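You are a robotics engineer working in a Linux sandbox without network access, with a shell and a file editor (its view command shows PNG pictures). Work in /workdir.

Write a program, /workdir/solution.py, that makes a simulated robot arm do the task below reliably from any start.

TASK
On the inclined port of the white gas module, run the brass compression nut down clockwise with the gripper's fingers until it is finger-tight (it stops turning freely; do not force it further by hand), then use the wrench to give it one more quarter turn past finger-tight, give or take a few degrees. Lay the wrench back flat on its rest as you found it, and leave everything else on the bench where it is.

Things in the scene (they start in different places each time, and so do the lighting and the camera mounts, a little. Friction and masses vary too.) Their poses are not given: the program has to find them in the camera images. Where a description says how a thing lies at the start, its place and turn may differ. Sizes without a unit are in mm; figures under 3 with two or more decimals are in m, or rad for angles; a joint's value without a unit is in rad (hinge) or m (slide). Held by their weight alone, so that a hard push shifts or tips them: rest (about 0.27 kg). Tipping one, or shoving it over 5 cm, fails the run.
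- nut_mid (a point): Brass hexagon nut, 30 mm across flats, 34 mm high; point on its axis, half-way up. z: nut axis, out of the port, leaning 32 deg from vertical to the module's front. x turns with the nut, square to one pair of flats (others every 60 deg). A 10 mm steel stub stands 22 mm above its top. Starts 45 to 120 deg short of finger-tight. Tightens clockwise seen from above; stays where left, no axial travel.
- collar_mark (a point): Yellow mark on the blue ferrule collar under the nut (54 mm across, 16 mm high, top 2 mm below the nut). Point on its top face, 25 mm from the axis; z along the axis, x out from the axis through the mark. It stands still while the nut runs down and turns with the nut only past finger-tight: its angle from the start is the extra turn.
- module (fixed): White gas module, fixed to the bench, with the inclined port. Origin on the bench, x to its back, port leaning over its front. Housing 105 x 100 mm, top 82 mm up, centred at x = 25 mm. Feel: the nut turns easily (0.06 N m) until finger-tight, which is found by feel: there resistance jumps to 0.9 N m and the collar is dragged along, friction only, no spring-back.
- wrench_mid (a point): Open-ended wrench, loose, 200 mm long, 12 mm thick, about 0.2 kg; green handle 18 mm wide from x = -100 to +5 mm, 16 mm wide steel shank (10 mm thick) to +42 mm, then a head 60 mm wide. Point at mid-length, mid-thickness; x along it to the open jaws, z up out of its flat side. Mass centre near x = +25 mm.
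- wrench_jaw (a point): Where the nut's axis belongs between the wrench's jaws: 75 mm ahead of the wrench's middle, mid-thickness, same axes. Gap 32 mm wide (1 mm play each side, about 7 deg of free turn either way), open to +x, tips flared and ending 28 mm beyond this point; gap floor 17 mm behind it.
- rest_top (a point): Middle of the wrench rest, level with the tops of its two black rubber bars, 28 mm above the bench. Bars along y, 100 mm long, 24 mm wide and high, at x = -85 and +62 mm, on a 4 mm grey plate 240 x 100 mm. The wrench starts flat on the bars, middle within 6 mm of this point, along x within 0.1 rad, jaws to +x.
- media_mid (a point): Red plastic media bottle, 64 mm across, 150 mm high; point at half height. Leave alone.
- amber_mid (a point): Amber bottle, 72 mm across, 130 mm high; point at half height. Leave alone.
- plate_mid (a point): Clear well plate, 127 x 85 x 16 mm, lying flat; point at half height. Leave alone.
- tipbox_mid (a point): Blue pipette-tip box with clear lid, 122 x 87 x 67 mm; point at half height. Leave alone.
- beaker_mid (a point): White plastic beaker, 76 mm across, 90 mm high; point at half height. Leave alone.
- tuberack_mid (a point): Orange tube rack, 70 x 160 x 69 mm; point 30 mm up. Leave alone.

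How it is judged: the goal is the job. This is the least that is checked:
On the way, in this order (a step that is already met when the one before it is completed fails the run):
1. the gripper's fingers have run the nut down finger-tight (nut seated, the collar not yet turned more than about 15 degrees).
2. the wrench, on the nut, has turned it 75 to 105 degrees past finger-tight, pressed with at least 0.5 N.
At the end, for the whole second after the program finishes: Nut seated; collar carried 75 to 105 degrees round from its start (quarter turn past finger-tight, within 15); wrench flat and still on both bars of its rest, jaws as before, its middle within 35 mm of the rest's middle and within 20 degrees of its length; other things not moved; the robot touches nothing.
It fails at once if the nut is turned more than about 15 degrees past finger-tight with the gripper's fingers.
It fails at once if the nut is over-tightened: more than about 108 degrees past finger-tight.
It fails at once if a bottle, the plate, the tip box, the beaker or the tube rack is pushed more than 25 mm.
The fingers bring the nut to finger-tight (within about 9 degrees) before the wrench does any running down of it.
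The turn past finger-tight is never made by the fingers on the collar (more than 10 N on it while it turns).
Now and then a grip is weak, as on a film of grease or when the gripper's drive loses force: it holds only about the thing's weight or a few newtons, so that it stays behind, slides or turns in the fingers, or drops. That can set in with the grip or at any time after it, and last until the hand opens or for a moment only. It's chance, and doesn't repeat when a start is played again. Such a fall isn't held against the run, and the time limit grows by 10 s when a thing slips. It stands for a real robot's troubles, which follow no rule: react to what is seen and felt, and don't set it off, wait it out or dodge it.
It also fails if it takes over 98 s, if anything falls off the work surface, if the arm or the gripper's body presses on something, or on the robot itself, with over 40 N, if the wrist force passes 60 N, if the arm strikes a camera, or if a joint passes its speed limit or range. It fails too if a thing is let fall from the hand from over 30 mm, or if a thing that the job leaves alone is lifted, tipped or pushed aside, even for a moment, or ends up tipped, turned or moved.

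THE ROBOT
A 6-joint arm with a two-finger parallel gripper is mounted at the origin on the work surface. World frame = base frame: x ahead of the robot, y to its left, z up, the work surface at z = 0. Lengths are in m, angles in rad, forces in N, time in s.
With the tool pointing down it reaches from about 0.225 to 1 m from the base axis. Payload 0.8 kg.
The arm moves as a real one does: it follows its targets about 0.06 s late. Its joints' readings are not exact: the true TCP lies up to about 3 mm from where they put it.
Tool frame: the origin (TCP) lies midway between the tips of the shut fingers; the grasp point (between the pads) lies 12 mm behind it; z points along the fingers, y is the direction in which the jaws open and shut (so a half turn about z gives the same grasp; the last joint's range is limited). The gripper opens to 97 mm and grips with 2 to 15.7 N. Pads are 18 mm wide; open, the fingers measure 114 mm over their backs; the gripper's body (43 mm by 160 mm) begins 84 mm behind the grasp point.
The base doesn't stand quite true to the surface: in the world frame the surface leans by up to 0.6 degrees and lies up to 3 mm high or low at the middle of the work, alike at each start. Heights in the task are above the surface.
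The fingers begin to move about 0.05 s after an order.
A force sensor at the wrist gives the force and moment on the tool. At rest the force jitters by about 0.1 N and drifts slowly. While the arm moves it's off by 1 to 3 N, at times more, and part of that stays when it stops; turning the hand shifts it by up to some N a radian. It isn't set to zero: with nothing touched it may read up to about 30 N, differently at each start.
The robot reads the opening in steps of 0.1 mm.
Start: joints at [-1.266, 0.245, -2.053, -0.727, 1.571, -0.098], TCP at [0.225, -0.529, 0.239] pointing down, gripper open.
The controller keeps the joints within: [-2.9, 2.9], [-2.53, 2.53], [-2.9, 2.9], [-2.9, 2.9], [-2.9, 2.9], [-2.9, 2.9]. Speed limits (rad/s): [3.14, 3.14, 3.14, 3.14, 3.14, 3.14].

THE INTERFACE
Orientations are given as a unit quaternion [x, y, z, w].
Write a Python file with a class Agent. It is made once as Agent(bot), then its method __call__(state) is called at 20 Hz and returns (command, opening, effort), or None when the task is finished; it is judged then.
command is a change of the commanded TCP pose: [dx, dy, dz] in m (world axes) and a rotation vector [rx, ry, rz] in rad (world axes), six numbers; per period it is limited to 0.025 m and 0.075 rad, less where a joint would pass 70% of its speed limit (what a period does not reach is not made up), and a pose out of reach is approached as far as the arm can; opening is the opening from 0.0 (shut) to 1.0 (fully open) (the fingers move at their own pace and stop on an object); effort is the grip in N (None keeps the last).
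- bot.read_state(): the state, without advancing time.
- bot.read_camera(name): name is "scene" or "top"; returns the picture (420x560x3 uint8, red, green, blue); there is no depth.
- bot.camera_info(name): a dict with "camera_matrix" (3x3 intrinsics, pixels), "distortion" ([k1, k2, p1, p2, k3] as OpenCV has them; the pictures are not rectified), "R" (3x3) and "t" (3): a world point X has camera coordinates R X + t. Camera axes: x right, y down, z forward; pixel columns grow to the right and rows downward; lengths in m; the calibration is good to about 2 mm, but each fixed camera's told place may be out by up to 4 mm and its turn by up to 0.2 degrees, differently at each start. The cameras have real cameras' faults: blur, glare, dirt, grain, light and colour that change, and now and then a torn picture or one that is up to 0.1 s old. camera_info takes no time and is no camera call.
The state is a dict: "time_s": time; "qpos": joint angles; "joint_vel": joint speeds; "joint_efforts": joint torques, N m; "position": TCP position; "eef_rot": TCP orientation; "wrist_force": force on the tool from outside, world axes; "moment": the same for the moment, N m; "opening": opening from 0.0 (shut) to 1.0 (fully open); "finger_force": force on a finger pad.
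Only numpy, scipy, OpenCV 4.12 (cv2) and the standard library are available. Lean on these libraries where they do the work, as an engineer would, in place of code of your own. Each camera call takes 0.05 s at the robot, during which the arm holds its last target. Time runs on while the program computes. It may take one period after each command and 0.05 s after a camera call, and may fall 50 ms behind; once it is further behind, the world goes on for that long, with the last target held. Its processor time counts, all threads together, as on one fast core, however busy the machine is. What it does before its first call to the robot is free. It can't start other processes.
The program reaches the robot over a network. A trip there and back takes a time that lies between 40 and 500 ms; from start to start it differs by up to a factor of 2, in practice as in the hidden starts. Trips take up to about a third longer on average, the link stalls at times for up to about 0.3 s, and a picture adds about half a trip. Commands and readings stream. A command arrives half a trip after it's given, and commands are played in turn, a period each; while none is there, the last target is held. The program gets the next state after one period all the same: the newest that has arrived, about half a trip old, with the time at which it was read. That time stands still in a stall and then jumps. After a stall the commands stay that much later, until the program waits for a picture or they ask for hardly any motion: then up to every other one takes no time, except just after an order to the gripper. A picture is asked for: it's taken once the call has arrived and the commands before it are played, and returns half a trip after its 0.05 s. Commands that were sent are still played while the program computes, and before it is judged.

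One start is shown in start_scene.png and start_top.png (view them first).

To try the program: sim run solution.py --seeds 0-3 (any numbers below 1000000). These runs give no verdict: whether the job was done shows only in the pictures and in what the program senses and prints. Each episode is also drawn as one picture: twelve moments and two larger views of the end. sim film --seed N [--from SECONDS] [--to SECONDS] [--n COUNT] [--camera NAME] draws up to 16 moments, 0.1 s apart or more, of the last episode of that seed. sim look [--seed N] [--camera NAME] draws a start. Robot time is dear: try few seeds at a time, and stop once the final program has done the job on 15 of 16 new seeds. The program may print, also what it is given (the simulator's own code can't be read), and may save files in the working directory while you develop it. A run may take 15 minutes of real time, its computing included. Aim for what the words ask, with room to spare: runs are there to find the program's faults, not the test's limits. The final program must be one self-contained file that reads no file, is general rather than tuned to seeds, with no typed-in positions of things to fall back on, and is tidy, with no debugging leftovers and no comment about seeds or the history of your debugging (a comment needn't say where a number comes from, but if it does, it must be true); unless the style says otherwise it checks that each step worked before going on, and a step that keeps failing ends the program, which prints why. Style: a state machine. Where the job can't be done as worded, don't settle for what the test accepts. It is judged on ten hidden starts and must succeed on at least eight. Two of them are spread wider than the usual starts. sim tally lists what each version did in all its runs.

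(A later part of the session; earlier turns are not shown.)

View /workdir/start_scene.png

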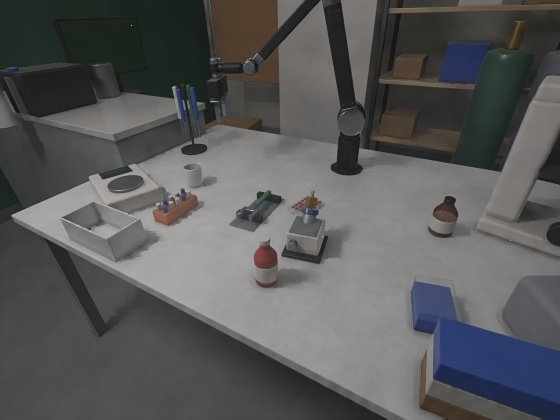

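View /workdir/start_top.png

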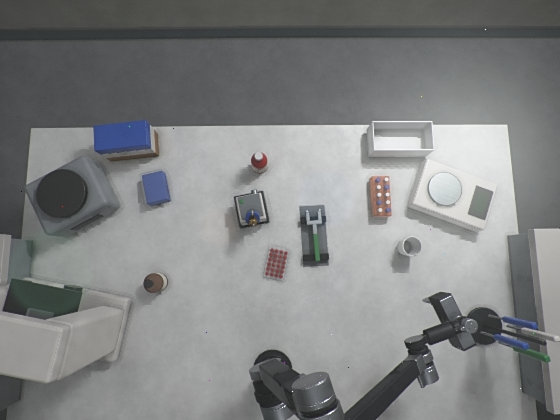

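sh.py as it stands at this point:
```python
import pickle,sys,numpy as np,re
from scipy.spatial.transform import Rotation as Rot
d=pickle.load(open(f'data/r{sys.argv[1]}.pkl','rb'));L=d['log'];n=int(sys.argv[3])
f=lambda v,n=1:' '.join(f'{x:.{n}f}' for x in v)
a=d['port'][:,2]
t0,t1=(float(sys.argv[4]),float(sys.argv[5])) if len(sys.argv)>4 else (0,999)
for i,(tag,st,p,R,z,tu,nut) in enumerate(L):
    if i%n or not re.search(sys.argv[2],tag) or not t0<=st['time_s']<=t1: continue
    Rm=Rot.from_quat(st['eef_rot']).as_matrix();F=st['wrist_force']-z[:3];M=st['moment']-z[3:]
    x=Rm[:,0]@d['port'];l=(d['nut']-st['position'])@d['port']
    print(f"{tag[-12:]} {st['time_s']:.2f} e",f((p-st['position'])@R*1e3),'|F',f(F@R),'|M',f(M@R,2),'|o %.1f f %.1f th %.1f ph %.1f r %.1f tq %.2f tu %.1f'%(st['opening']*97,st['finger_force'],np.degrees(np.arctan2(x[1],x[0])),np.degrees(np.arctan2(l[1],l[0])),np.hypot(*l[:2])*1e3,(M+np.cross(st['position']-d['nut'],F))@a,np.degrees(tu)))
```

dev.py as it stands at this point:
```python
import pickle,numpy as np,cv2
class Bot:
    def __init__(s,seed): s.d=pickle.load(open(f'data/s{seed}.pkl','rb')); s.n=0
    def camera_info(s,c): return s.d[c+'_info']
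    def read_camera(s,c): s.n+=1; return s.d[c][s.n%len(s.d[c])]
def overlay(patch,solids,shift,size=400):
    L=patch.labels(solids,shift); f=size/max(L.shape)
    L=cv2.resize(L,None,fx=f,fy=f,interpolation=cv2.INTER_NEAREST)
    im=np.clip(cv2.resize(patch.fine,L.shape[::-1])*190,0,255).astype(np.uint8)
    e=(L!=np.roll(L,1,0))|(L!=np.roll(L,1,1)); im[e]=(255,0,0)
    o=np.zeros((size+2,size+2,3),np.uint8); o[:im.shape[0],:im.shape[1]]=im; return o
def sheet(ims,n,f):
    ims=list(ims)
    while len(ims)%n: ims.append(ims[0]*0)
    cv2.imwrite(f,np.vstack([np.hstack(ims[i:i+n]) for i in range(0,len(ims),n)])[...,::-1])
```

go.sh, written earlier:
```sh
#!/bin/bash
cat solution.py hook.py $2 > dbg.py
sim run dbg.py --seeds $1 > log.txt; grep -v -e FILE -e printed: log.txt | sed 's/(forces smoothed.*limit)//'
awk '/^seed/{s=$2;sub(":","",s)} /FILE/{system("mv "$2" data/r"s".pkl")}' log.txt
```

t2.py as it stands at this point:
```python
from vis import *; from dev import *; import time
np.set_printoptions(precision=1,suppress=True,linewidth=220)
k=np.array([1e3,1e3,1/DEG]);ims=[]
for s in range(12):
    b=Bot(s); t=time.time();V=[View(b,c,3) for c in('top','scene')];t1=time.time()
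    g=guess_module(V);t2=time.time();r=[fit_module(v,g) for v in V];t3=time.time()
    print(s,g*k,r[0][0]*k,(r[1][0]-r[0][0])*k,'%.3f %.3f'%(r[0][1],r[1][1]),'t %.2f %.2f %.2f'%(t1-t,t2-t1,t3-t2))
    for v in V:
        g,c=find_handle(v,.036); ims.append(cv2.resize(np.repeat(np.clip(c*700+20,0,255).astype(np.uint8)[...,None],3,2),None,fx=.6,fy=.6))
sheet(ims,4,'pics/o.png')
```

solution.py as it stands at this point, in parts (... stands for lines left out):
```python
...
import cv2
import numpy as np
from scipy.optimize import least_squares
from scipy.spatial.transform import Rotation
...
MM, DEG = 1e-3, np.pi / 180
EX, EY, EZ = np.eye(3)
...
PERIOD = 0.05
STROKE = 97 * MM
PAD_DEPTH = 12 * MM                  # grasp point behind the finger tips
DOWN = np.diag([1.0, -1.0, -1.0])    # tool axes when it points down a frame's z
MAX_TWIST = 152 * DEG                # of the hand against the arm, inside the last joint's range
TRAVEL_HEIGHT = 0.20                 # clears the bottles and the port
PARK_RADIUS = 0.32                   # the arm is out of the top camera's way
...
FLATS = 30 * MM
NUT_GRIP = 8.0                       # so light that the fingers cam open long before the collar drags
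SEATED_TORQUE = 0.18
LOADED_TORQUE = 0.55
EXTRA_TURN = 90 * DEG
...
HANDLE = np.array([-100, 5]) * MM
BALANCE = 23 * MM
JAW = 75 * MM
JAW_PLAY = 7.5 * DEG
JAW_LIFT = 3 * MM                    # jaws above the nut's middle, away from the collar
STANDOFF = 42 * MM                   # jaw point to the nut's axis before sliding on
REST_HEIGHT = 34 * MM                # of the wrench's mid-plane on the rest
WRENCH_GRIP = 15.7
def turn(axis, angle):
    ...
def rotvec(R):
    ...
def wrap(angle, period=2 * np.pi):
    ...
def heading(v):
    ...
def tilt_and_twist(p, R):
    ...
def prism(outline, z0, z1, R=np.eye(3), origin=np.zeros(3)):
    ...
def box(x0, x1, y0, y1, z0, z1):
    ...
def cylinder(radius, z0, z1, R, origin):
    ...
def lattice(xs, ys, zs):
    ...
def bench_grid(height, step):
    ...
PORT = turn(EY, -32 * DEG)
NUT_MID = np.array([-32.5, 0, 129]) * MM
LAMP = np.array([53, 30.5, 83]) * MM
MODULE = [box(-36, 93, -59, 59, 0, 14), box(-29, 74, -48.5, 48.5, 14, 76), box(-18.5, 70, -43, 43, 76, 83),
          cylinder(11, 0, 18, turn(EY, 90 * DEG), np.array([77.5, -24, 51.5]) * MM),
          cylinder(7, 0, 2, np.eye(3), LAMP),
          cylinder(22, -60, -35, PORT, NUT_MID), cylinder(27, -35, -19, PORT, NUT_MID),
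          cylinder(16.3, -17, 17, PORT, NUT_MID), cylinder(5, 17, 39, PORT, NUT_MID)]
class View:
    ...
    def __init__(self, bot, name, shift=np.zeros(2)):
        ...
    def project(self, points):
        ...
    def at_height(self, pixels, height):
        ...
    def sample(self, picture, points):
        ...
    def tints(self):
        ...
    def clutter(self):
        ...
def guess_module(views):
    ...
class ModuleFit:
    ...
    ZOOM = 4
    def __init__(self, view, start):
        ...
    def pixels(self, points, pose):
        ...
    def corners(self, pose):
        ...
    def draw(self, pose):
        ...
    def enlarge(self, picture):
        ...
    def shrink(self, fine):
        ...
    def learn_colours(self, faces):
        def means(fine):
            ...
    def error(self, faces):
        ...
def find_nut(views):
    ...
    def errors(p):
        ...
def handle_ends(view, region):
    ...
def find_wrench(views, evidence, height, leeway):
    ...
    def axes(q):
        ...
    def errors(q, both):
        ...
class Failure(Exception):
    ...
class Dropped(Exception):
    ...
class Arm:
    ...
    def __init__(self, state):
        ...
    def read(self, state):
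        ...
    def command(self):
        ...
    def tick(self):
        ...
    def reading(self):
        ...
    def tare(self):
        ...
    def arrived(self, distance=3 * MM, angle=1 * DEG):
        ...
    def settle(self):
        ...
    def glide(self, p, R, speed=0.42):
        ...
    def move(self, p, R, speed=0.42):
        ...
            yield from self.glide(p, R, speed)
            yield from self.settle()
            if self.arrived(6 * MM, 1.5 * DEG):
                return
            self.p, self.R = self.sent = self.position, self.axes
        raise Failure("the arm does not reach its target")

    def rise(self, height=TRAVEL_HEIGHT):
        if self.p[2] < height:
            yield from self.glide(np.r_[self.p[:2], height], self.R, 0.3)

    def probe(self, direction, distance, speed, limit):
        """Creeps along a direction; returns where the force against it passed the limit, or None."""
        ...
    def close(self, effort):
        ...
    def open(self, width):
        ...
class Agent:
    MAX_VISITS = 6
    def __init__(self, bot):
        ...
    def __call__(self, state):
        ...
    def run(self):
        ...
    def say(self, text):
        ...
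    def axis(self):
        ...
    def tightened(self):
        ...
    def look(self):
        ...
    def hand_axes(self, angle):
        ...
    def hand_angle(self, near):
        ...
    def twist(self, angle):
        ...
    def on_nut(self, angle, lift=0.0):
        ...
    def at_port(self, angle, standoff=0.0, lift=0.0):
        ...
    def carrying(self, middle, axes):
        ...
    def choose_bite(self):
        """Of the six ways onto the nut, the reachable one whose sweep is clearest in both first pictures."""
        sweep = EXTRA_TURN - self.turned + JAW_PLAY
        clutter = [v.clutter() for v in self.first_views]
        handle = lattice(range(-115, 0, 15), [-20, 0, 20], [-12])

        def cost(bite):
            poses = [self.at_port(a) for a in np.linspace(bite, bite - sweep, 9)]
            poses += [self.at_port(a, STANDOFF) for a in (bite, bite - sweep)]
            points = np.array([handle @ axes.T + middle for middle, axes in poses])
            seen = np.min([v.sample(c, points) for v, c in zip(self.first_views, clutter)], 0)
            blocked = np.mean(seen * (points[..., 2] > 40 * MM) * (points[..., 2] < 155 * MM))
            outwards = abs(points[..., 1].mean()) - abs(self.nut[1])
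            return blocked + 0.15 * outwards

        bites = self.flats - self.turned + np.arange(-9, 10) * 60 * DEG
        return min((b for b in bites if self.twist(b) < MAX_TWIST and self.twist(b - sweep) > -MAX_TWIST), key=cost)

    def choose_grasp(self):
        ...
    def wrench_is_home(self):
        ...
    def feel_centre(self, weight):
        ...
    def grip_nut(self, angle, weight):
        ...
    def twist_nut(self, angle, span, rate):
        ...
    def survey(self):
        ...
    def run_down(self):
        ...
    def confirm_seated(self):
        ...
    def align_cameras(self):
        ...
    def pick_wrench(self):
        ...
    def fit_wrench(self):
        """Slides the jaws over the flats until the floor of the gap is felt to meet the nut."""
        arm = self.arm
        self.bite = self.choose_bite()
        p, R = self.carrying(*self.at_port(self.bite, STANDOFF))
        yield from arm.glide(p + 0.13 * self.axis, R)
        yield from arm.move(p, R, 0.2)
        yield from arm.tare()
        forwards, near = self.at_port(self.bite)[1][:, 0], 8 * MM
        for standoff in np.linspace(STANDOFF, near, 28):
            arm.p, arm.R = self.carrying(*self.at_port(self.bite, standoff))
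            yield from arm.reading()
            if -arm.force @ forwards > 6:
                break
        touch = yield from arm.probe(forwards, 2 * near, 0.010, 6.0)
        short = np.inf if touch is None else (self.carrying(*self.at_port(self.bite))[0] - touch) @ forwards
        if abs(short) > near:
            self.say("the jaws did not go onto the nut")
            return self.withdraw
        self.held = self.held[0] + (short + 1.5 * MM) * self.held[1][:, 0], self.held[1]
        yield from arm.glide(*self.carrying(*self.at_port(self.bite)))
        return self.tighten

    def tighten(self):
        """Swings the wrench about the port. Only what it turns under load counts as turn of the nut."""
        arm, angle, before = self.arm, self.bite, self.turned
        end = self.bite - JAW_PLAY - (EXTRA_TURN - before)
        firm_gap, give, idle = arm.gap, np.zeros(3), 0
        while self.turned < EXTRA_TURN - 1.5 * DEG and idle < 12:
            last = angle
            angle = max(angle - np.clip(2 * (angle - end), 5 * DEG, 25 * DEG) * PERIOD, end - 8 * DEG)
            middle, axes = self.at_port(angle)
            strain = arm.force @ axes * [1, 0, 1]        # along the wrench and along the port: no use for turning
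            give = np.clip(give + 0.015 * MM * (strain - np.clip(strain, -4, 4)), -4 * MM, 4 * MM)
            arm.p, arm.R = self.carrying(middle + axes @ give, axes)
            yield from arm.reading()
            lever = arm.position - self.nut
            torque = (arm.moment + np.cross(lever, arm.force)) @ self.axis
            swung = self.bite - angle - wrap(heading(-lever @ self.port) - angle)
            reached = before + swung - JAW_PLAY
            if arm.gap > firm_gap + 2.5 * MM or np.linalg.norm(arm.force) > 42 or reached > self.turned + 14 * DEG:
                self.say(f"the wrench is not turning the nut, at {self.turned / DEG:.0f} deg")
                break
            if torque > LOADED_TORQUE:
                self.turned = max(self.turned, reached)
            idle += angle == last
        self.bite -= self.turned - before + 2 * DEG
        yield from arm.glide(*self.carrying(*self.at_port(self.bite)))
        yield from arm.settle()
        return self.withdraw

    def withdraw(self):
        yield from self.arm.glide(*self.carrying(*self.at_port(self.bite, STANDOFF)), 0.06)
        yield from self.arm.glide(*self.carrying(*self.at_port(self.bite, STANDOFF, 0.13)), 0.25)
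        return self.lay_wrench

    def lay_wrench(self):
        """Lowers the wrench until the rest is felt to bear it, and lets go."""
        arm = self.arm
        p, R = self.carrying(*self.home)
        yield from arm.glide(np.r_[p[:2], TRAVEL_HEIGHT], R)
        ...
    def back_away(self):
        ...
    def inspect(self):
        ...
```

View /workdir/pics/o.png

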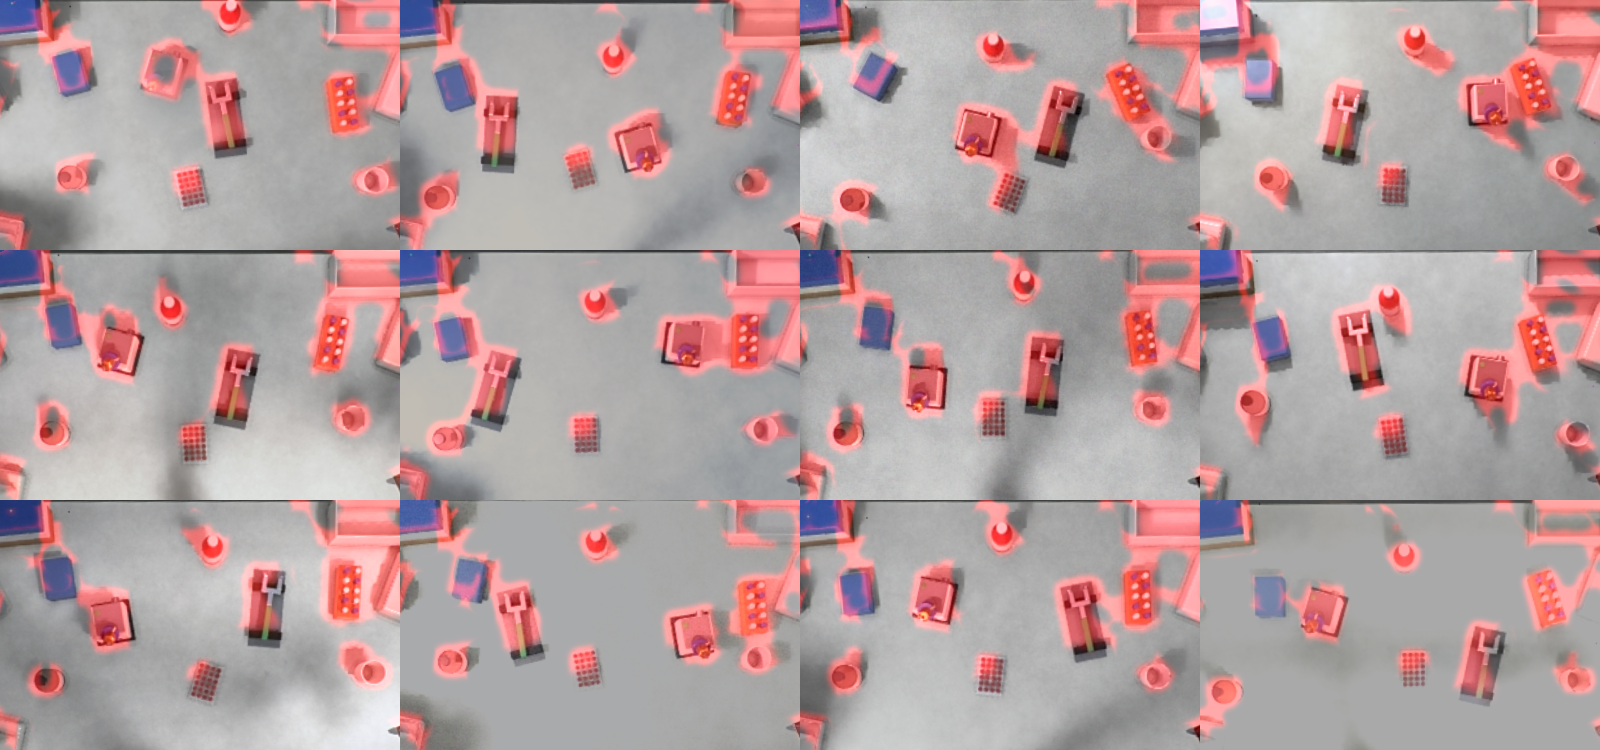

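```bash
cd /workdir; python3 - <<'E'
s=open('solution.py').read()
s=s.replace("range(-115, 0, 15), [-20, 0, 20], [-12]","range(-115, -50, 15), [-20, 0, 20], [-12]")
s=s.replace("""            seen = np.min(""","""            points[..., 2] = np.maximum(points[..., 2], 60 * MM)        # the handle passes over flat things
            seen = np.min(""")
s=s.replace("seen * (points[..., 2] > 40 * MM) * (points[..., 2] < 155 * MM)","seen * (points[..., 2] < 155 * MM)")
s=s.replace("return blocked + 0.15 * outwards","return blocked + 0.15 * outwards + 0.01 * (bite - sweep / 2) ** 2")
open('solution.py','w').write(s)
E
./go.sh 2; python3 sh.py 2 'twist_nut|grip_nut$|fit_wrench$|probe|tighten|withdraw' 4
```

```text
seed 2: ran (45.52 s, 0.12 s of it while the program computed)
  peaks : {'wrist_N': 19.5, 'joint_speed': 0.53}
    [ 11.8 s] the nut is finger-tight
    [ 43.0 s] done: 89 deg past finger-tight, wrench back on its rest
seed 2 drawn, picture: /workdir/pics/film_14_2.png
1 run
own.grip_nut 6.37 e 0.4 -0.3 0.1 |F -1.3 -11.3 -4.9 |M 2.13 -0.22 0.06 |o 33.4 f 8.0 th 93.8 ph -95.1 r 3.2 tq -0.02 tu 0.0
wn.twist_nut 6.57 e 0.4 -0.7 0.2 |F -0.9 -10.0 -2.0 |M 1.82 -0.16 0.06 |o 33.4 f 8.0 th 93.8 ph -94.3 r 3.2 tq -0.03 tu 0.0
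wn.twist_nut 6.78 e 0.4 -0.8 0.2 |F -2.8 -9.1 -1.2 |M 1.66 -0.59 -0.04 |o 33.3 f 8.0 th 92.5 ph -95.7 r 3.1 tq 0.07 tu 0.0
wn.twist_nut 6.98 e -0.1 -0.9 0.3 |F -3.3 -5.2 2.5 |M 0.99 -0.55 -0.03 |o 33.3 f 8.0 th 85.3 ph -100.7 r 3.2 tq 0.05 tu 0.0
wn.twist_nut 7.17 e -1.2 -0.6 0.4 |F -2.6 -2.7 6.4 |M 0.40 -0.48 -0.03 |o 33.3 f 8.0 th 78.7 ph -105.4 r 3.2 tq 0.04 tu 0.0
wn.twist_nut 7.38 e -2.0 -0.5 0.4 |F -0.4 -4.5 6.8 |M 0.73 -0.03 -0.04 |o 33.3 f 8.0 th 71.7 ph -114.0 r 3.1 tq 0.05 tu 0.0
wn.twist_nut 7.58 e -2.6 -0.3 0.4 |F 0.0 -4.5 5.9 |M 0.86 0.03 -0.02 |o 33.3 f 8.0 th 64.4 ph -121.9 r 3.1 tq 0.04 tu 0.0
wn.twist_nut 7.78 e -2.9 -0.2 0.4 |F -0.9 -5.5 5.6 |M 0.85 0.04 -0.01 |o 33.3 f 8.0 th 57.4 ph -129.0 r 3.1 tq 0.03 tu 0.0
wn.twist_nut 7.97 e -3.1 -0.1 0.4 |F -0.3 -4.1 6.0 |M 0.75 0.07 -0.02 |o 33.3 f 8.0 th 50.7 ph -135.4 r 3.1 tq 0.03 tu 0.0
wn.twist_nut 8.17 e -3.2 0.0 0.4 |F -0.3 -3.1 7.1 |M 0.63 0.11 -0.01 |o 33.3 f 8.0 th 44.0 ph -141.7 r 3.2 tq 0.02 tu 0.0
wn.twist_nut 8.38 e -3.3 0.1 0.4 |F -0.5 -2.8 7.1 |M 0.45 0.11 -0.02 |o 33.3 f 8.0 th 36.7 ph -148.3 r 3.2 tq 0.03 tu 0.0
wn.twist_nut 8.57 e -3.4 0.2 0.4 |F -0.7 -1.4 7.9 |M 0.24 0.09 -0.01 |o 33.3 f 8.0 th 29.7 ph -154.4 r 3.2 tq 0.01 tu 0.0
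wn.twist_nut 8.78 e -3.4 0.3 0.4 |F -0.5 -0.6 6.9 |M 0.17 0.10 -0.05 |o 33.2 f 8.0 th 22.4 ph -160.8 r 3.3 tq 0.06 tu 0.0
wn.twist_nut 8.98 e -3.9 0.4 0.8 |F 1.9 0.3 4.9 |M 0.07 0.47 -0.03 |o 31.9 f 7.6 th 15.3 ph -167.0 r 3.8 tq 0.03 tu 0.0
wn.twist_nut 9.18 e -4.1 0.6 0.9 |F 1.3 1.3 3.1 |M -0.15 0.38 -0.04 |o 30.5 f 7.9 th 8.3 ph -173.2 r 4.0 tq 0.04 tu 0.0
wn.twist_nut 9.38 e -4.3 0.9 1.0 |F 2.5 1.8 1.4 |M -0.19 0.62 -0.25 |o 30.7 f 8.3 th 1.4 ph -176.8 r 4.2 tq 0.24 tu 0.0
ted.grip_nut 11.18 e -0.7 -0.2 0.4 |F 2.0 -3.9 0.1 |M 0.71 0.31 -0.07 |o 30.5 f 8.0 th 3.4 ph 155.9 r 0.6 tq 0.07 tu 0.0
ed.twist_nut 11.38 e -0.7 -0.2 0.5 |F 2.4 -4.1 2.5 |M 0.79 0.39 -0.03 |o 30.5 f 8.0 th 3.4 ph 155.4 r 0.6 tq 0.03 tu 0.0
ed.twist_nut 11.57 e -0.5 -0.2 0.5 |F 0.9 -3.9 0.5 |M 0.67 0.12 -0.24 |o 30.7 f 8.0 th 2.2 ph 146.6 r 0.5 tq 0.25 tu 0.0
ted.grip_nut 14.18 e -0.5 -0.1 0.1 |F -0.2 -2.5 -2.7 |M 0.44 -0.01 -0.08 |o 30.2 f 8.0 th -54.9 ph 109.4 r 0.5 tq 0.08 tu 0.0
ed.twist_nut 14.38 e -0.5 -0.1 0.1 |F -0.2 -2.8 -2.6 |M 0.46 -0.06 -0.21 |o 30.2 f 8.0 th -55.1 ph 109.1 r 0.5 tq 0.21 tu 0.0
ed.twist_nut 14.57 e 0.2 -0.1 0.0 |F -3.0 -2.9 -2.6 |M 0.54 -0.45 -0.30 |o 31.0 f 8.0 th -58.6 ph -31.6 r 0.2 tq 0.30 tu 0.0
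fit_wrench 22.77 e 0.3 -0.5 0.9 |F 0.1 0.2 -0.1 |M -0.00 -0.00 -0.00 |o 15.9 f 15.6 th 5.2 ph 5.4 r 95.5 tq 0.02 tu 0.0
fit_wrench 22.98 e 4.6 -0.5 1.8 |F -0.7 -0.3 0.6 |M -0.01 -0.07 -0.00 |o 15.9 f 15.6 th 5.1 ph 5.4 r 94.5 tq -0.03 tu 0.0
fit_wrench 23.18 e 4.3 -0.2 2.3 |F 0.4 -0.5 0.1 |M -0.01 -0.01 0.00 |o 15.9 f 15.6 th 5.1 ph 5.2 r 89.0 tq -0.04 tu 0.0
fit_wrench 23.38 e 5.0 -0.5 1.8 |F 0.0 -0.7 -0.3 |M -0.00 -0.04 0.00 |o 15.9 f 15.6 th 5.1 ph 5.5 r 84.5 tq -0.06 tu 0.0
fit_wrench 23.58 e 4.8 -0.7 1.8 |F 0.2 -0.0 0.0 |M -0.00 -0.05 -0.00 |o 15.9 f 15.6 th 5.1 ph 5.6 r 79.1 tq 0.00 tu 0.0
fit_wrench 23.78 e 4.8 -0.7 1.9 |F 0.1 -0.2 -0.5 |M -0.01 -0.08 -0.01 |o 15.9 f 15.6 th 5.1 ph 5.7 r 73.8 tq -0.01 tu 0.0
fit_wrench 23.98 e 4.7 -0.7 1.8 |F -0.5 -0.1 -0.0 |M -0.01 -0.10 -0.01 |o 15.9 f 15.6 th 5.1 ph 5.7 r 68.5 tq -0.00 tu 0.0
wrench.probe 24.17 e 4.7 -0.5 0.1 |F -0.1 -0.5 0.5 |M -0.01 -0.13 -0.00 |o 15.9 f 15.6 th 5.1 ph 5.6 r 64.2 tq -0.03 tu 0.0
wrench.probe 24.38 e 3.4 -0.3 -1.2 |F -0.0 -0.2 -0.1 |M -0.01 -0.09 -0.01 |o 15.9 f 15.6 th 5.2 ph 5.4 r 60.9 tq -0.01 tu 0.0
wrench.probe 24.58 e 2.1 -0.6 -0.0 |F 0.2 -0.0 0.1 |M 0.00 -0.11 -0.01 |o 15.9 f 15.6 th 5.2 ph 5.7 r 57.6 tq 0.01 tu 0.0
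wrench.probe 24.78 e 1.6 -0.6 0.4 |F -0.1 -0.2 -0.1 |M -0.00 -0.11 -0.01 |o 15.9 f 15.6 th 5.1 ph 5.7 r 55.1 tq -0.00 tu 0.0
wrench.probe 24.98 e 1.4 -0.5 0.5 |F 0.1 -0.1 0.0 |M -0.00 -0.11 -0.00 |o 15.9 f 15.6 th 5.1 ph 5.7 r 52.9 tq -0.00 tu 0.0
wrench.probe 25.06 e 1.7 -0.5 0.5 |F -0.3 -0.3 0.3 |M -0.00 -0.12 -0.00 |o 15.9 f 15.6 th 5.1 ph 5.7 r 52.2 tq -0.01 tu 0.0
wrench.probe 25.37 e 2.2 -0.5 0.4 |F -2.4 -0.0 -0.4 |M -0.06 -0.47 0.01 |o 15.9 f 15.6 th 5.2 ph 5.7 r 50.7 tq -0.01 tu 0.0
tighten 25.98 e -2.9 -4.9 0.8 |F -12.9 1.5 0.2 |M -0.35 -2.37 0.01 |o 15.9 f 15.7 th 5.2 ph 5.8 r 49.8 tq 0.00 tu 0.0
tighten 26.18 e -3.1 -7.0 1.4 |F -6.9 -1.2 1.6 |M 0.20 -1.29 -0.23 |o 15.9 f 15.8 th 1.3 ph 3.2 r 50.2 tq 0.12 tu 0.0
tighten 26.37 e -3.0 -7.0 1.1 |F -4.3 -2.9 0.1 |M 0.48 -0.74 -0.25 |o 15.9 f 15.8 th -3.3 ph -1.9 r 50.4 tq 0.08 tu 0.0
tighten 26.57 e -3.0 -5.8 -0.0 |F -0.9 0.6 -1.2 |M -0.09 -0.18 -0.40 |o 16.1 f 16.1 th -8.2 ph -5.8 r 50.2 tq 0.42 tu 0.0
tighten 26.77 e -3.6 -8.6 0.0 |F 2.2 3.6 -1.7 |M -0.69 0.36 -0.43 |o 16.3 f 16.4 th -11.2 ph -7.5 r 50.1 tq 0.62 tu 5.1
tighten 26.98 e -4.5 -10.4 -0.0 |F 4.0 9.4 -1.4 |M -1.53 0.79 -0.45 |o 16.8 f 16.9 th -16.1 ph -10.3 r 49.5 tq 0.95 tu 7.9
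tighten 27.18 e -4.6 -10.4 -0.1 |F 4.1 8.9 -1.8 |M -1.59 0.78 -0.45 |o 17.0 f 16.9 th -21.3 ph -15.2 r 49.5 tq 0.92 tu 12.8
tighten 27.38 e -4.6 -10.6 -0.1 |F 3.7 9.5 -1.9 |M -1.60 0.83 -0.45 |o 17.0 f 16.8 th -26.1 ph -20.0 r 49.4 tq 0.94 tu 17.6
tighten 27.58 e -4.6 -10.4 -0.2 |F 4.2 9.6 -1.7 |M -1.62 0.84 -0.45 |o 17.0 f 16.8 th -31.3 ph -25.2 r 49.4 tq 0.96 tu 22.9
tighten 27.78 e -4.5 -10.4 -0.2 |F 4.8 9.3 -2.3 |M -1.63 0.84 -0.45 |o 17.0 f 16.7 th -36.2 ph -30.3 r 49.4 tq 0.95 tu 27.9
tighten 27.98 e -4.5 -10.4 -0.3 |F 4.3 9.1 -2.1 |M -1.63 0.85 -0.44 |o 17.0 f 16.7 th -41.2 ph -35.3 r 49.4 tq 0.93 tu 32.9
tighten 28.18 e -4.5 -10.4 -0.3 |F 4.5 9.8 -3.0 |M -1.64 0.86 -0.45 |o 17.0 f 16.7 th -46.2 ph -40.3 r 49.4 tq 0.97 tu 37.9
tighten 28.36 e -4.6 -10.9 -0.4 |F 4.6 9.4 -3.2 |M -1.63 0.88 -0.47 |o 17.0 f 16.6 th -50.5 ph -44.7 r 49.4 tq 0.97 tu 42.3
tighten 28.57 e -4.3 -9.6 -0.4 |F 4.2 9.8 -2.9 |M -1.65 0.86 -0.45 |o 17.0 f 16.6 th -55.7 ph -49.9 r 49.4 tq 0.97 tu 47.5
tighten 28.78 e -4.3 -9.5 -0.4 |F 3.7 9.4 -3.2 |M -1.66 0.82 -0.47 |o 17.0 f 16.6 th -60.9 ph -55.1 r 49.4 tq 0.96 tu 52.7
tighten 28.98 e -4.3 -9.5 -0.5 |F 3.1 9.6 -3.5 |M -1.68 0.74 -0.46 |o 17.0 f 16.6 th -65.8 ph -60.1 r 49.4 tq 0.95 tu 57.7
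tighten 29.18 e -4.4 -9.5 -0.5 |F 3.0 10.1 -3.7 |M -1.72 0.67 -0.47 |o 17.0 f 16.5 th -70.8 ph -65.1 r 49.3 tq 0.99 tu 62.7
tighten 29.38 e -4.3 -9.5 -0.4 |F 5.1 9.9 -2.5 |M -1.65 0.99 -0.47 |o 17.0 f 16.5 th -75.7 ph -70.0 r 49.4 tq 0.99 tu 67.7
tighten 29.58 e -3.7 -8.8 -0.2 |F 8.4 8.8 -1.6 |M -1.46 1.65 -0.50 |o 17.0 f 16.6 th -80.6 ph -74.8 r 49.6 tq 1.00 tu 72.5
tighten 29.78 e -3.2 -7.7 -0.1 |F 8.3 9.1 -1.3 |M -1.47 1.63 -0.49 |o 17.0 f 16.7 th -84.4 ph -78.6 r 49.7 tq 1.01 tu 76.2
tighten 29.98 e -2.8 -7.0 -0.0 |F 8.4 8.8 -1.1 |M -1.46 1.53 -0.52 |o 17.0 f 16.7 th -86.9 ph -81.1 r 49.7 tq 1.02 tu 78.7
tighten 30.18 e -2.6 -6.6 -0.0 |F 6.7 9.2 -1.3 |M -1.45 1.42 -0.52 |o 17.0 f 16.7 th -88.6 ph -82.7 r 49.6 tq 1.02 tu 80.3
tighten 30.38 e -2.4 -6.5 -0.0 |F 6.8 8.9 -1.1 |M -1.45 1.36 -0.53 |o 17.0 f 16.8 th -89.7 ph -83.8 r 49.6 tq 1.01 tu 81.4
tighten 30.57 e -2.3 -6.6 0.0 |F 6.8 9.0 -0.8 |M -1.42 1.30 -0.54 |o 17.0 f 16.8 th -90.6 ph -84.7 r 49.6 tq 1.02 tu 82.3
tighten 30.63 e -2.2 -6.7 0.0 |F 6.7 9.3 -1.6 |M -1.45 1.29 -0.53 |o 17.0 f 16.8 th -90.9 ph -85.0 r 49.6 tq 1.03 tu 82.7
tighten 30.98 e -2.1 -6.4 0.1 |F 6.4 8.7 -1.4 |M -1.42 1.24 -0.53 |o 17.0 f 16.8 th -91.8 ph -85.9 r 49.6 tq 1.01 tu 83.5
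tighten 31.18 e -2.1 -7.0 -0.2 |F 6.3 8.8 -1.7 |M -1.36 1.24 -0.55 |o 17.0 f 16.9 th -92.2 ph -86.2 r 49.6 tq 1.02 tu 83.9
tighten 31.38 e -2.0 -6.9 0.0 |F 5.8 8.5 -1.3 |M -1.43 1.18 -0.53 |o 17.0 f 16.8 th -93.2 ph -87.3 r 49.6 tq 0.99 tu 84.9
tighten 31.58 e -1.9 -7.0 0.1 |F 5.7 8.9 -1.3 |M -1.42 1.12 -0.54 |o 17.0 f 16.8 th -94.2 ph -88.2 r 49.6 tq 1.01 tu 85.9
tighten 31.78 e -1.8 -7.0 0.1 |F 5.2 8.9 -1.6 |M -1.42 1.09 -0.54 |o 17.0 f 16.8 th -95.2 ph -89.2 r 49.6 tq 1.02 tu 86.8
tighten 31.98 e -1.8 -7.0 0.1 |F 5.2 9.0 -1.0 |M -1.42 1.06 -0.55 |o 17.0 f 16.8 th -96.1 ph -90.2 r 49.5 tq 1.03 tu 87.8
ighten.glide 32.17 e -1.4 -3.6 0.1 |F 4.1 9.5 -1.4 |M -1.48 0.93 -0.55 |o 17.0 f 16.9 th -97.1 ph -91.1 r 49.5 tq 1.03 tu 88.6
ighten.glide 32.38 e -2.7 5.7 0.1 |F 2.2 9.8 -1.5 |M -1.61 0.64 -0.53 |o 17.0 f 16.8 th -98.0 ph -92.1 r 49.5 tq 1.00 tu 88.6
ghten.settle 32.58 e -1.7 4.8 1.5 |F 3.1 9.6 2.3 |M -1.54 0.51 0.17 |o 16.1 f 15.9 th -89.3 ph -90.9 r 50.4 tq 0.30 tu 88.6
ghten.settle 32.77 e -1.4 4.1 1.5 |F 2.2 7.0 1.2 |M -1.18 0.50 0.23 |o 16.5 f 16.2 th -86.1 ph -90.0 r 50.7 tq 0.11 tu 88.6
ghten.settle 32.98 e -1.4 4.1 1.5 |F 2.0 7.3 1.4 |M -1.18 0.49 0.24 |o 16.5 f 16.2 th -86.0 ph -90.0 r 50.7 tq 0.12 tu 88.6
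thdraw.glide 33.18 e -2.3 4.1 1.5 |F 1.9 7.1 1.2 |M -1.18 0.49 0.24 |o 16.5 f 16.2 th -86.0 ph -90.0 r 50.7 tq 0.12 tu 88.6
thdraw.glide 33.38 e -9.0 4.0 1.5 |F 4.0 6.7 2.8 |M -1.04 0.79 0.25 |o 16.5 f 16.2 th -86.0 ph -90.0 r 50.8 tq 0.08 tu 88.6
thdraw.glide 33.58 e -18.5 2.4 1.6 |F 14.9 4.5 2.6 |M -0.67 2.63 0.05 |o 16.1 f 15.6 th -85.9 ph -88.0 r 51.6 tq 0.14 tu 88.6
thdraw.glide 33.77 e -21.0 1.4 1.6 |F 16.2 3.7 0.1 |M -0.65 2.88 -0.01 |o 15.9 f 15.6 th -85.9 ph -86.8 r 60.4 tq 0.22 tu 88.6
thdraw.glide 33.98 e -11.5 3.8 2.4 |F 0.1 -0.6 0.4 |M 0.05 0.09 -0.11 |o 15.9 f 15.6 th -85.8 ph -88.2 r 79.0 tq 0.06 tu 88.6
thdraw.glide 34.17 e -4.2 3.4 2.5 |F -0.2 0.0 0.2 |M 0.02 0.10 -0.10 |o 15.9 f 15.6 th -85.6 ph -87.6 r 89.9 tq 0.11 tu 88.6
thdraw.glide 34.38 e -0.4 1.2 -19.1 |F 0.1 0.1 -0.3 |M 0.01 0.12 -0.10 |o 15.9 f 15.6 th -85.4 ph -86.2 r 94.0 tq 0.11 tu 88.6
thdraw.glide 34.58 e 0.2 0.5 -50.5 |F -0.9 0.8 0.5 |M 0.03 0.11 -0.11 |o 15.9 f 15.6 th -85.4 ph -85.7 r 95.0 tq 0.18 tu 88.6
thdraw.glide 34.77 e -0.1 0.4 -60.8 |F 0.8 -0.5 0.7 |M 0.01 0.11 -0.10 |o 15.9 f 15.6 th -85.4 ph -85.7 r 94.9 tq 0.06 tu 88.6
thdraw.glide 34.98 e 0.8 2.1 -29.9 |F -1.0 0.8 -0.6 |M 0.02 0.11 -0.10 |o 15.9 f 15.6 th -85.4 ph -86.7 r 95.3 tq 0.17 tu 88.6
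wrench.probe 38.77 e -0.4 -0.6 2.9 |F -0.0 -0.3 -0.1 |M -0.01 -0.00 0.00 |o 15.9 f 15.6 th -1.1 ph 111.0 r 256.9 tq 0.05 tu 88.6
wrench.probe 38.98 e -1.0 -0.7 5.1 |F 0.1 -0.1 -0.1 |M -0.01 0.00 0.01 |o 15.9 f 15.6 th -1.1 ph 111.1 r 257.1 tq 0.05 tu 88.6
wrench.probe 39.18 e -0.6 -0.6 3.9 |F -0.2 -0.3 0.0 |M -0.00 -0.00 -0.00 |o 15.9 f 15.6 th -1.1 ph 110.6 r 256.2 tq -0.02 tu 88.6
wrench.probe 39.38 e -0.3 -0.6 3.3 |F 0.3 0.4 -0.2 |M -0.00 -0.01 -0.00 |o 15.9 f 15.6 th -1.1 ph 110.3 r 255.6 tq 0.05 tu 88.6
wrench.probe 39.58 e -0.3 -0.6 3.2 |F -0.0 0.4 0.3 |M 0.01 0.01 0.00 |o 15.9 f 15.6 th -1.1 ph 110.0 r 255.1 tq -0.08 tu 88.6
wrench.probe 39.78 e -0.2 -0.5 3.1 |F 0.1 -0.0 0.1 |M -0.00 0.02 0.01 |o 15.9 f 15.6 th -1.1 ph 109.7 r 254.6 tq 0.00 tu 88.6
```

View /workdir/pics/film_14_2.png

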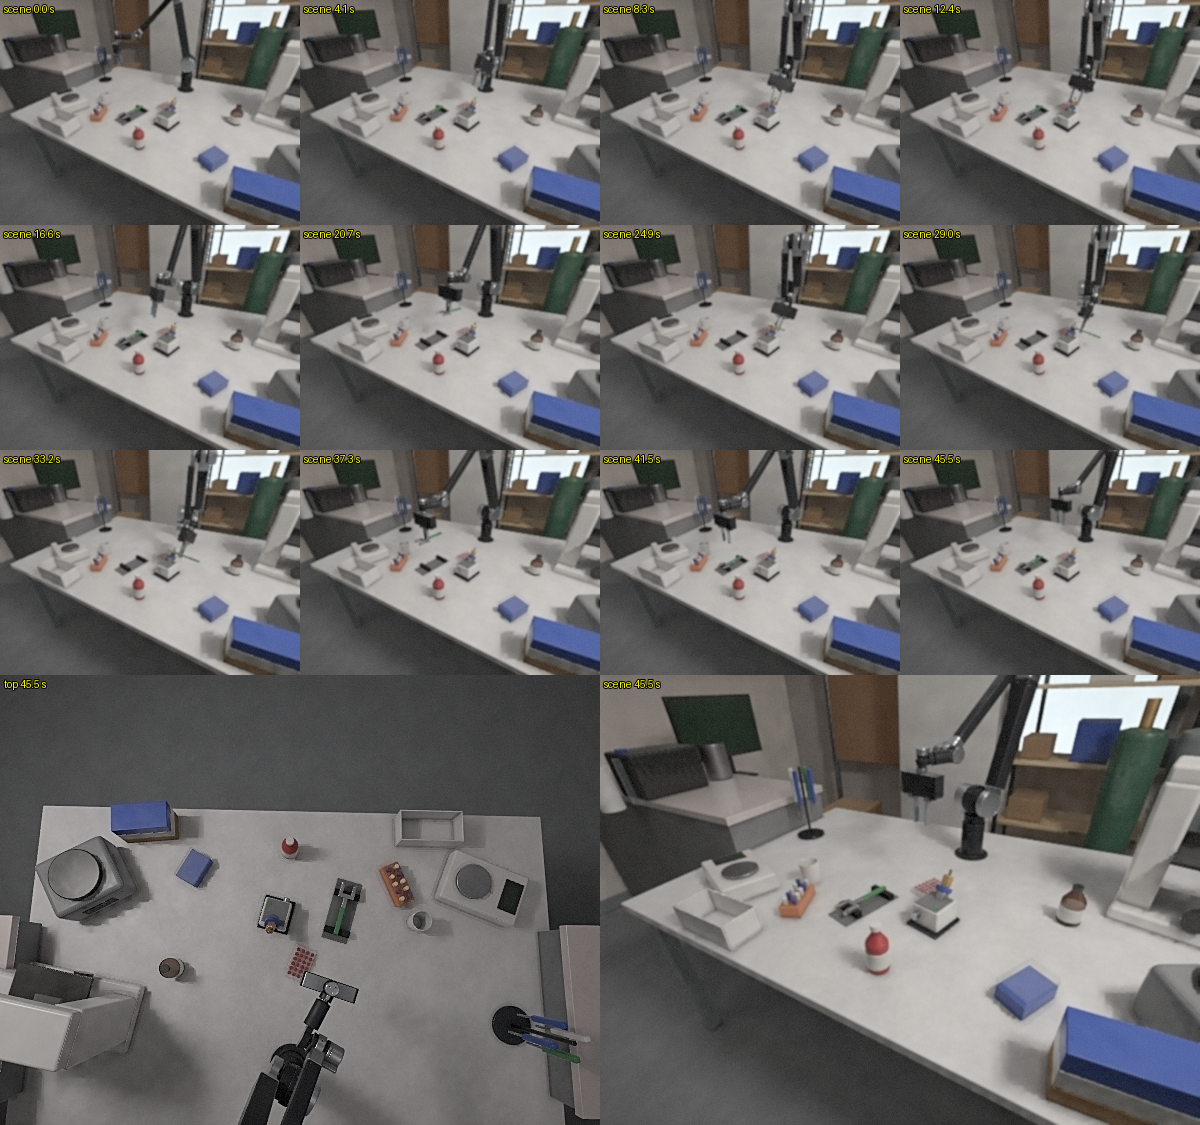

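```bash
cd /workdir; python3 - <<'E'
s=open('solution.py').read()
s=s.replace('''    def rise(self''','''    def nudge(self, p, R):
        """A short move in contact, where the joints stick: overdrives the target until the hand is there."""
        yield from self.glide(p, R, 0.04)
        for n in range(22):
            yield from self.reading()
            if n >= 3:
                if np.linalg.norm(p - self.position) < 1 * MM:
                    break
                self.p = p + np.clip(self.p - p + 0.15 * (p - self.position), -6 * MM, 6 * MM)
        self.p = p

    def rise(self''')
s=s.replace('''        yield from arm.glide(*self.carrying(*self.at_port(self.bite)))
        return self.tighten''','''        yield from arm.nudge(*self.carrying(*self.at_port(self.bite)))
        return self.tighten''')
a=s.index("    def tighten(self)");b=s.index("    def withdraw")
s=s[:a]+'''    def tighten(self):
        """Swings the wrench about the port. Only what it turns under load counts as turn of the nut."""
        arm, angle, before = self.arm, self.bite, self.turned
        end = self.bite - JAW_PLAY - (EXTRA_TURN - before)
        firm_gap, trim, idle = arm.gap, np.zeros(3), 0
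        while self.turned < EXTRA_TURN - 1.5 * DEG and idle < 12:
            last = angle
            angle = max(angle - np.clip(2.5 * (angle - end), 6 * DEG, 25 * DEG) * PERIOD, end - 8 * DEG)
            middle, axes = self.at_port(angle)
            arm.p, arm.R = self.carrying(middle + axes @ trim, axes)
            yield from arm.reading()

            # Keep the hand's place in step with its turn, and give way to forces that do not turn the nut.
            hand = self.hand_angle(angle)
            lag = (self.carrying(*self.at_port(hand))[0] - arm.position) @ axes
            strain = arm.force @ axes * [1, 0, 1]
            trim += [0.03, 0.08, 0.03] * lag + 0.015 * MM * (strain - np.clip(strain, -4, 4))
            trim = np.clip(trim, -7 * MM, 7 * MM)

            torque = (arm.moment + np.cross(arm.position - self.nut, arm.force)) @ self.axis
            cocked = np.sign(arm.moment @ self.axis) * max(arm.gap - firm_gap, 0) / PAD_WIDTH
            reached = before + self.bite - (hand + cocked) - JAW_PLAY
            if abs(cocked) > 8 * DEG or np.linalg.norm(arm.force) > 42 or reached > self.turned + 12 * DEG:
                self.say(f"the wrench is not turning the nut, at {self.turned / DEG:.0f} deg")
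                break
            if torque > LOADED_TORQUE:
                self.turned = max(self.turned, reached)
            idle += angle == last
        self.bite -= self.turned - before + 2 * DEG
        yield from arm.nudge(*self.carrying(*self.at_port(self.bite)))
        return self.withdraw

'''+s[b:]
s=s.replace("DOWN = np","PAD_WIDTH = 18 * MM\nDOWN = np")
open('solution.py','w').write(s)
E
cat > verify.py <<'E'

_B=Agent
class Agent(_B):
    def inspect(s):
        n=yield from super().inspect()
        if n is None:
            print('   wrench off home',((s.wrench[0]-s.home[0])*1e3).round(1),round((heading(s.wrench[1][:,0])-heading(s.home[1][:,0]))/DEG,1),'nut felt-seen',((s.nut-s.nut_seen)*1e3).round(1))
            a=s.flats-s.turned+60*DEG
            yield from s.arm.open(.06)
            yield from s.arm.glide(*s.on_nut(a,.1))
            yield from s.grip_nut(a,1.)
            _,f=yield from s.twist_nut(a,20*DEG,15*DEG)
            print('   FELT TURN',None if f is None else round((s.flats+60*DEG-f)/DEG,1),'bite',round(s.flats/DEG))
            yield from s.arm.open(.06)
        return n
E
cat > mark.py <<'E'
from solution import *; from dev import sheet; import pickle,sys
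ims=[]
for s in sys.argv[1:]:
    d=pickle.load(open(f'data/r{s}.pkl','rb')); T=[p for n,p in d['pics'] if n=='top']; prof=[]
    for pics in (T[:3],T[-3:]):
        class B:
            it=iter(pics)
            def camera_info(s,n): return d['info'][n]
            def read_camera(s,n): return next(s.it)
        v=View(B(),'top',d['shifts'][0]); c=d['nut']-.019*d['port'][:,2]
        g=np.stack(np.meshgrid(np.linspace(.04,-.04,200),np.linspace(.04,-.04,200),[0],indexing='ij'),-1)[:,:,0]
        ims.append(np.clip(cv2.remap(v.image,v.project(g@d['port'].T+c).astype(np.float32),None,cv2.INTER_CUBIC)*210,0,255).astype(np.uint8))
        a=np.arange(-180,60)*DEG; P=np.array([np.c_[r*np.cos(a),r*np.sin(a),0*a] for r in (.021,.023,.025,.027)])@d['port'].T+c
        prof.append(v.sample(v.image,P)[...,:2].mean((0,2)))
    df=cv2.GaussianBlur((prof[0]-prof[1])[None],(0,0),5)[0]
    print(s,'mark',df.argmax()-180,df.argmin()-180,'turn',df.argmax()-df.argmin(),round(df.max(),2),round(df.min(),2))
sheet(ims,8,'pics/o.png')
E
./go.sh 3-6 verify.py; python3 mark.py 2 3 4 5 6
```

View /workdir/pics/o.png

```text
seed 3: ran (52.15 s, 0.07 s of it while the program computed)
  peaks : {'wrist_N': 26.67, 'joint_speed': 0.4}
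    [ 12.7 s] the nut is finger-tight
       wrench off home [8.7 0.3 0. ] 0.2 nut felt-seen [1.9 1.7 1.3]
       FELT TURN None bite -13
    [ 50.8 s] done: 89 deg past finger-tight, wrench back on its rest
seed 4: ran (50.69 s, 0.08 s of it while the program computed)
  peaks : {'wrist_N': 26.36, 'joint_speed': 0.41}
    [ 12.4 s] the nut is finger-tight
       wrench off home [4.8 0.4 0. ] 1.1 nut felt-seen [ 2.8 -0.4  1.8]
       FELT TURN None bite 93
    [ 49.3 s] done: 89 deg past finger-tight, wrench back on its rest
seed 5: ran (98.45 s, 0.19 s of it while the program computed)
  peaks : {'wrist_N': 22.73, 'joint_speed': 0.44}
    [  8.9 s] the fingers slipped before the nut was felt to seat
    [ 16.0 s] the nut is finger-tight
    [ 36.3 s] the wrench is not turning the nut, at 72 deg
    [ 58.2 s] the jaws did not go onto the nut
    [ 77.4 s] the jaws did not go onto the nut
seed 6: ran (78.67 s, 0.1 s of it while the program computed)
  peaks : {'wrist_N': 20.36, 'joint_speed': 0.41}
    [  8.9 s] the fingers slipped before the nut was felt to seat
    [ 15.0 s] the nut is finger-tight
    [ 34.7 s] the wrench is not turning the nut, at 70 deg
       wrench off home [-1.3  1.1  0. ] 1.7 nut felt-seen [2.2 0.3 1.3]
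       FELT TURN None bite 101
    [ 77.2 s] done: 89 deg past finger-tight, wrench back on its rest
seed 3 drawn, picture: /workdir/pics/film_18_3.png
seed 4 drawn, picture: /workdir/pics/film_18_4.png
seed 5 drawn, picture: /workdir/pics/film_18_5.png
seed 6 drawn, picture: /workdir/pics/film_18_6.png
4 run
2 mark -20 -111 turn 91 0.4 -0.15
3 mark -39 -168 turn 129 0.34 -0.02
4 mark -58 -136 turn 78 0.45 -0.2
5 mark -51 -162 turn 111 0.18 -0.04
6 mark -48 -129 turn 81 0.39 -0.29
```

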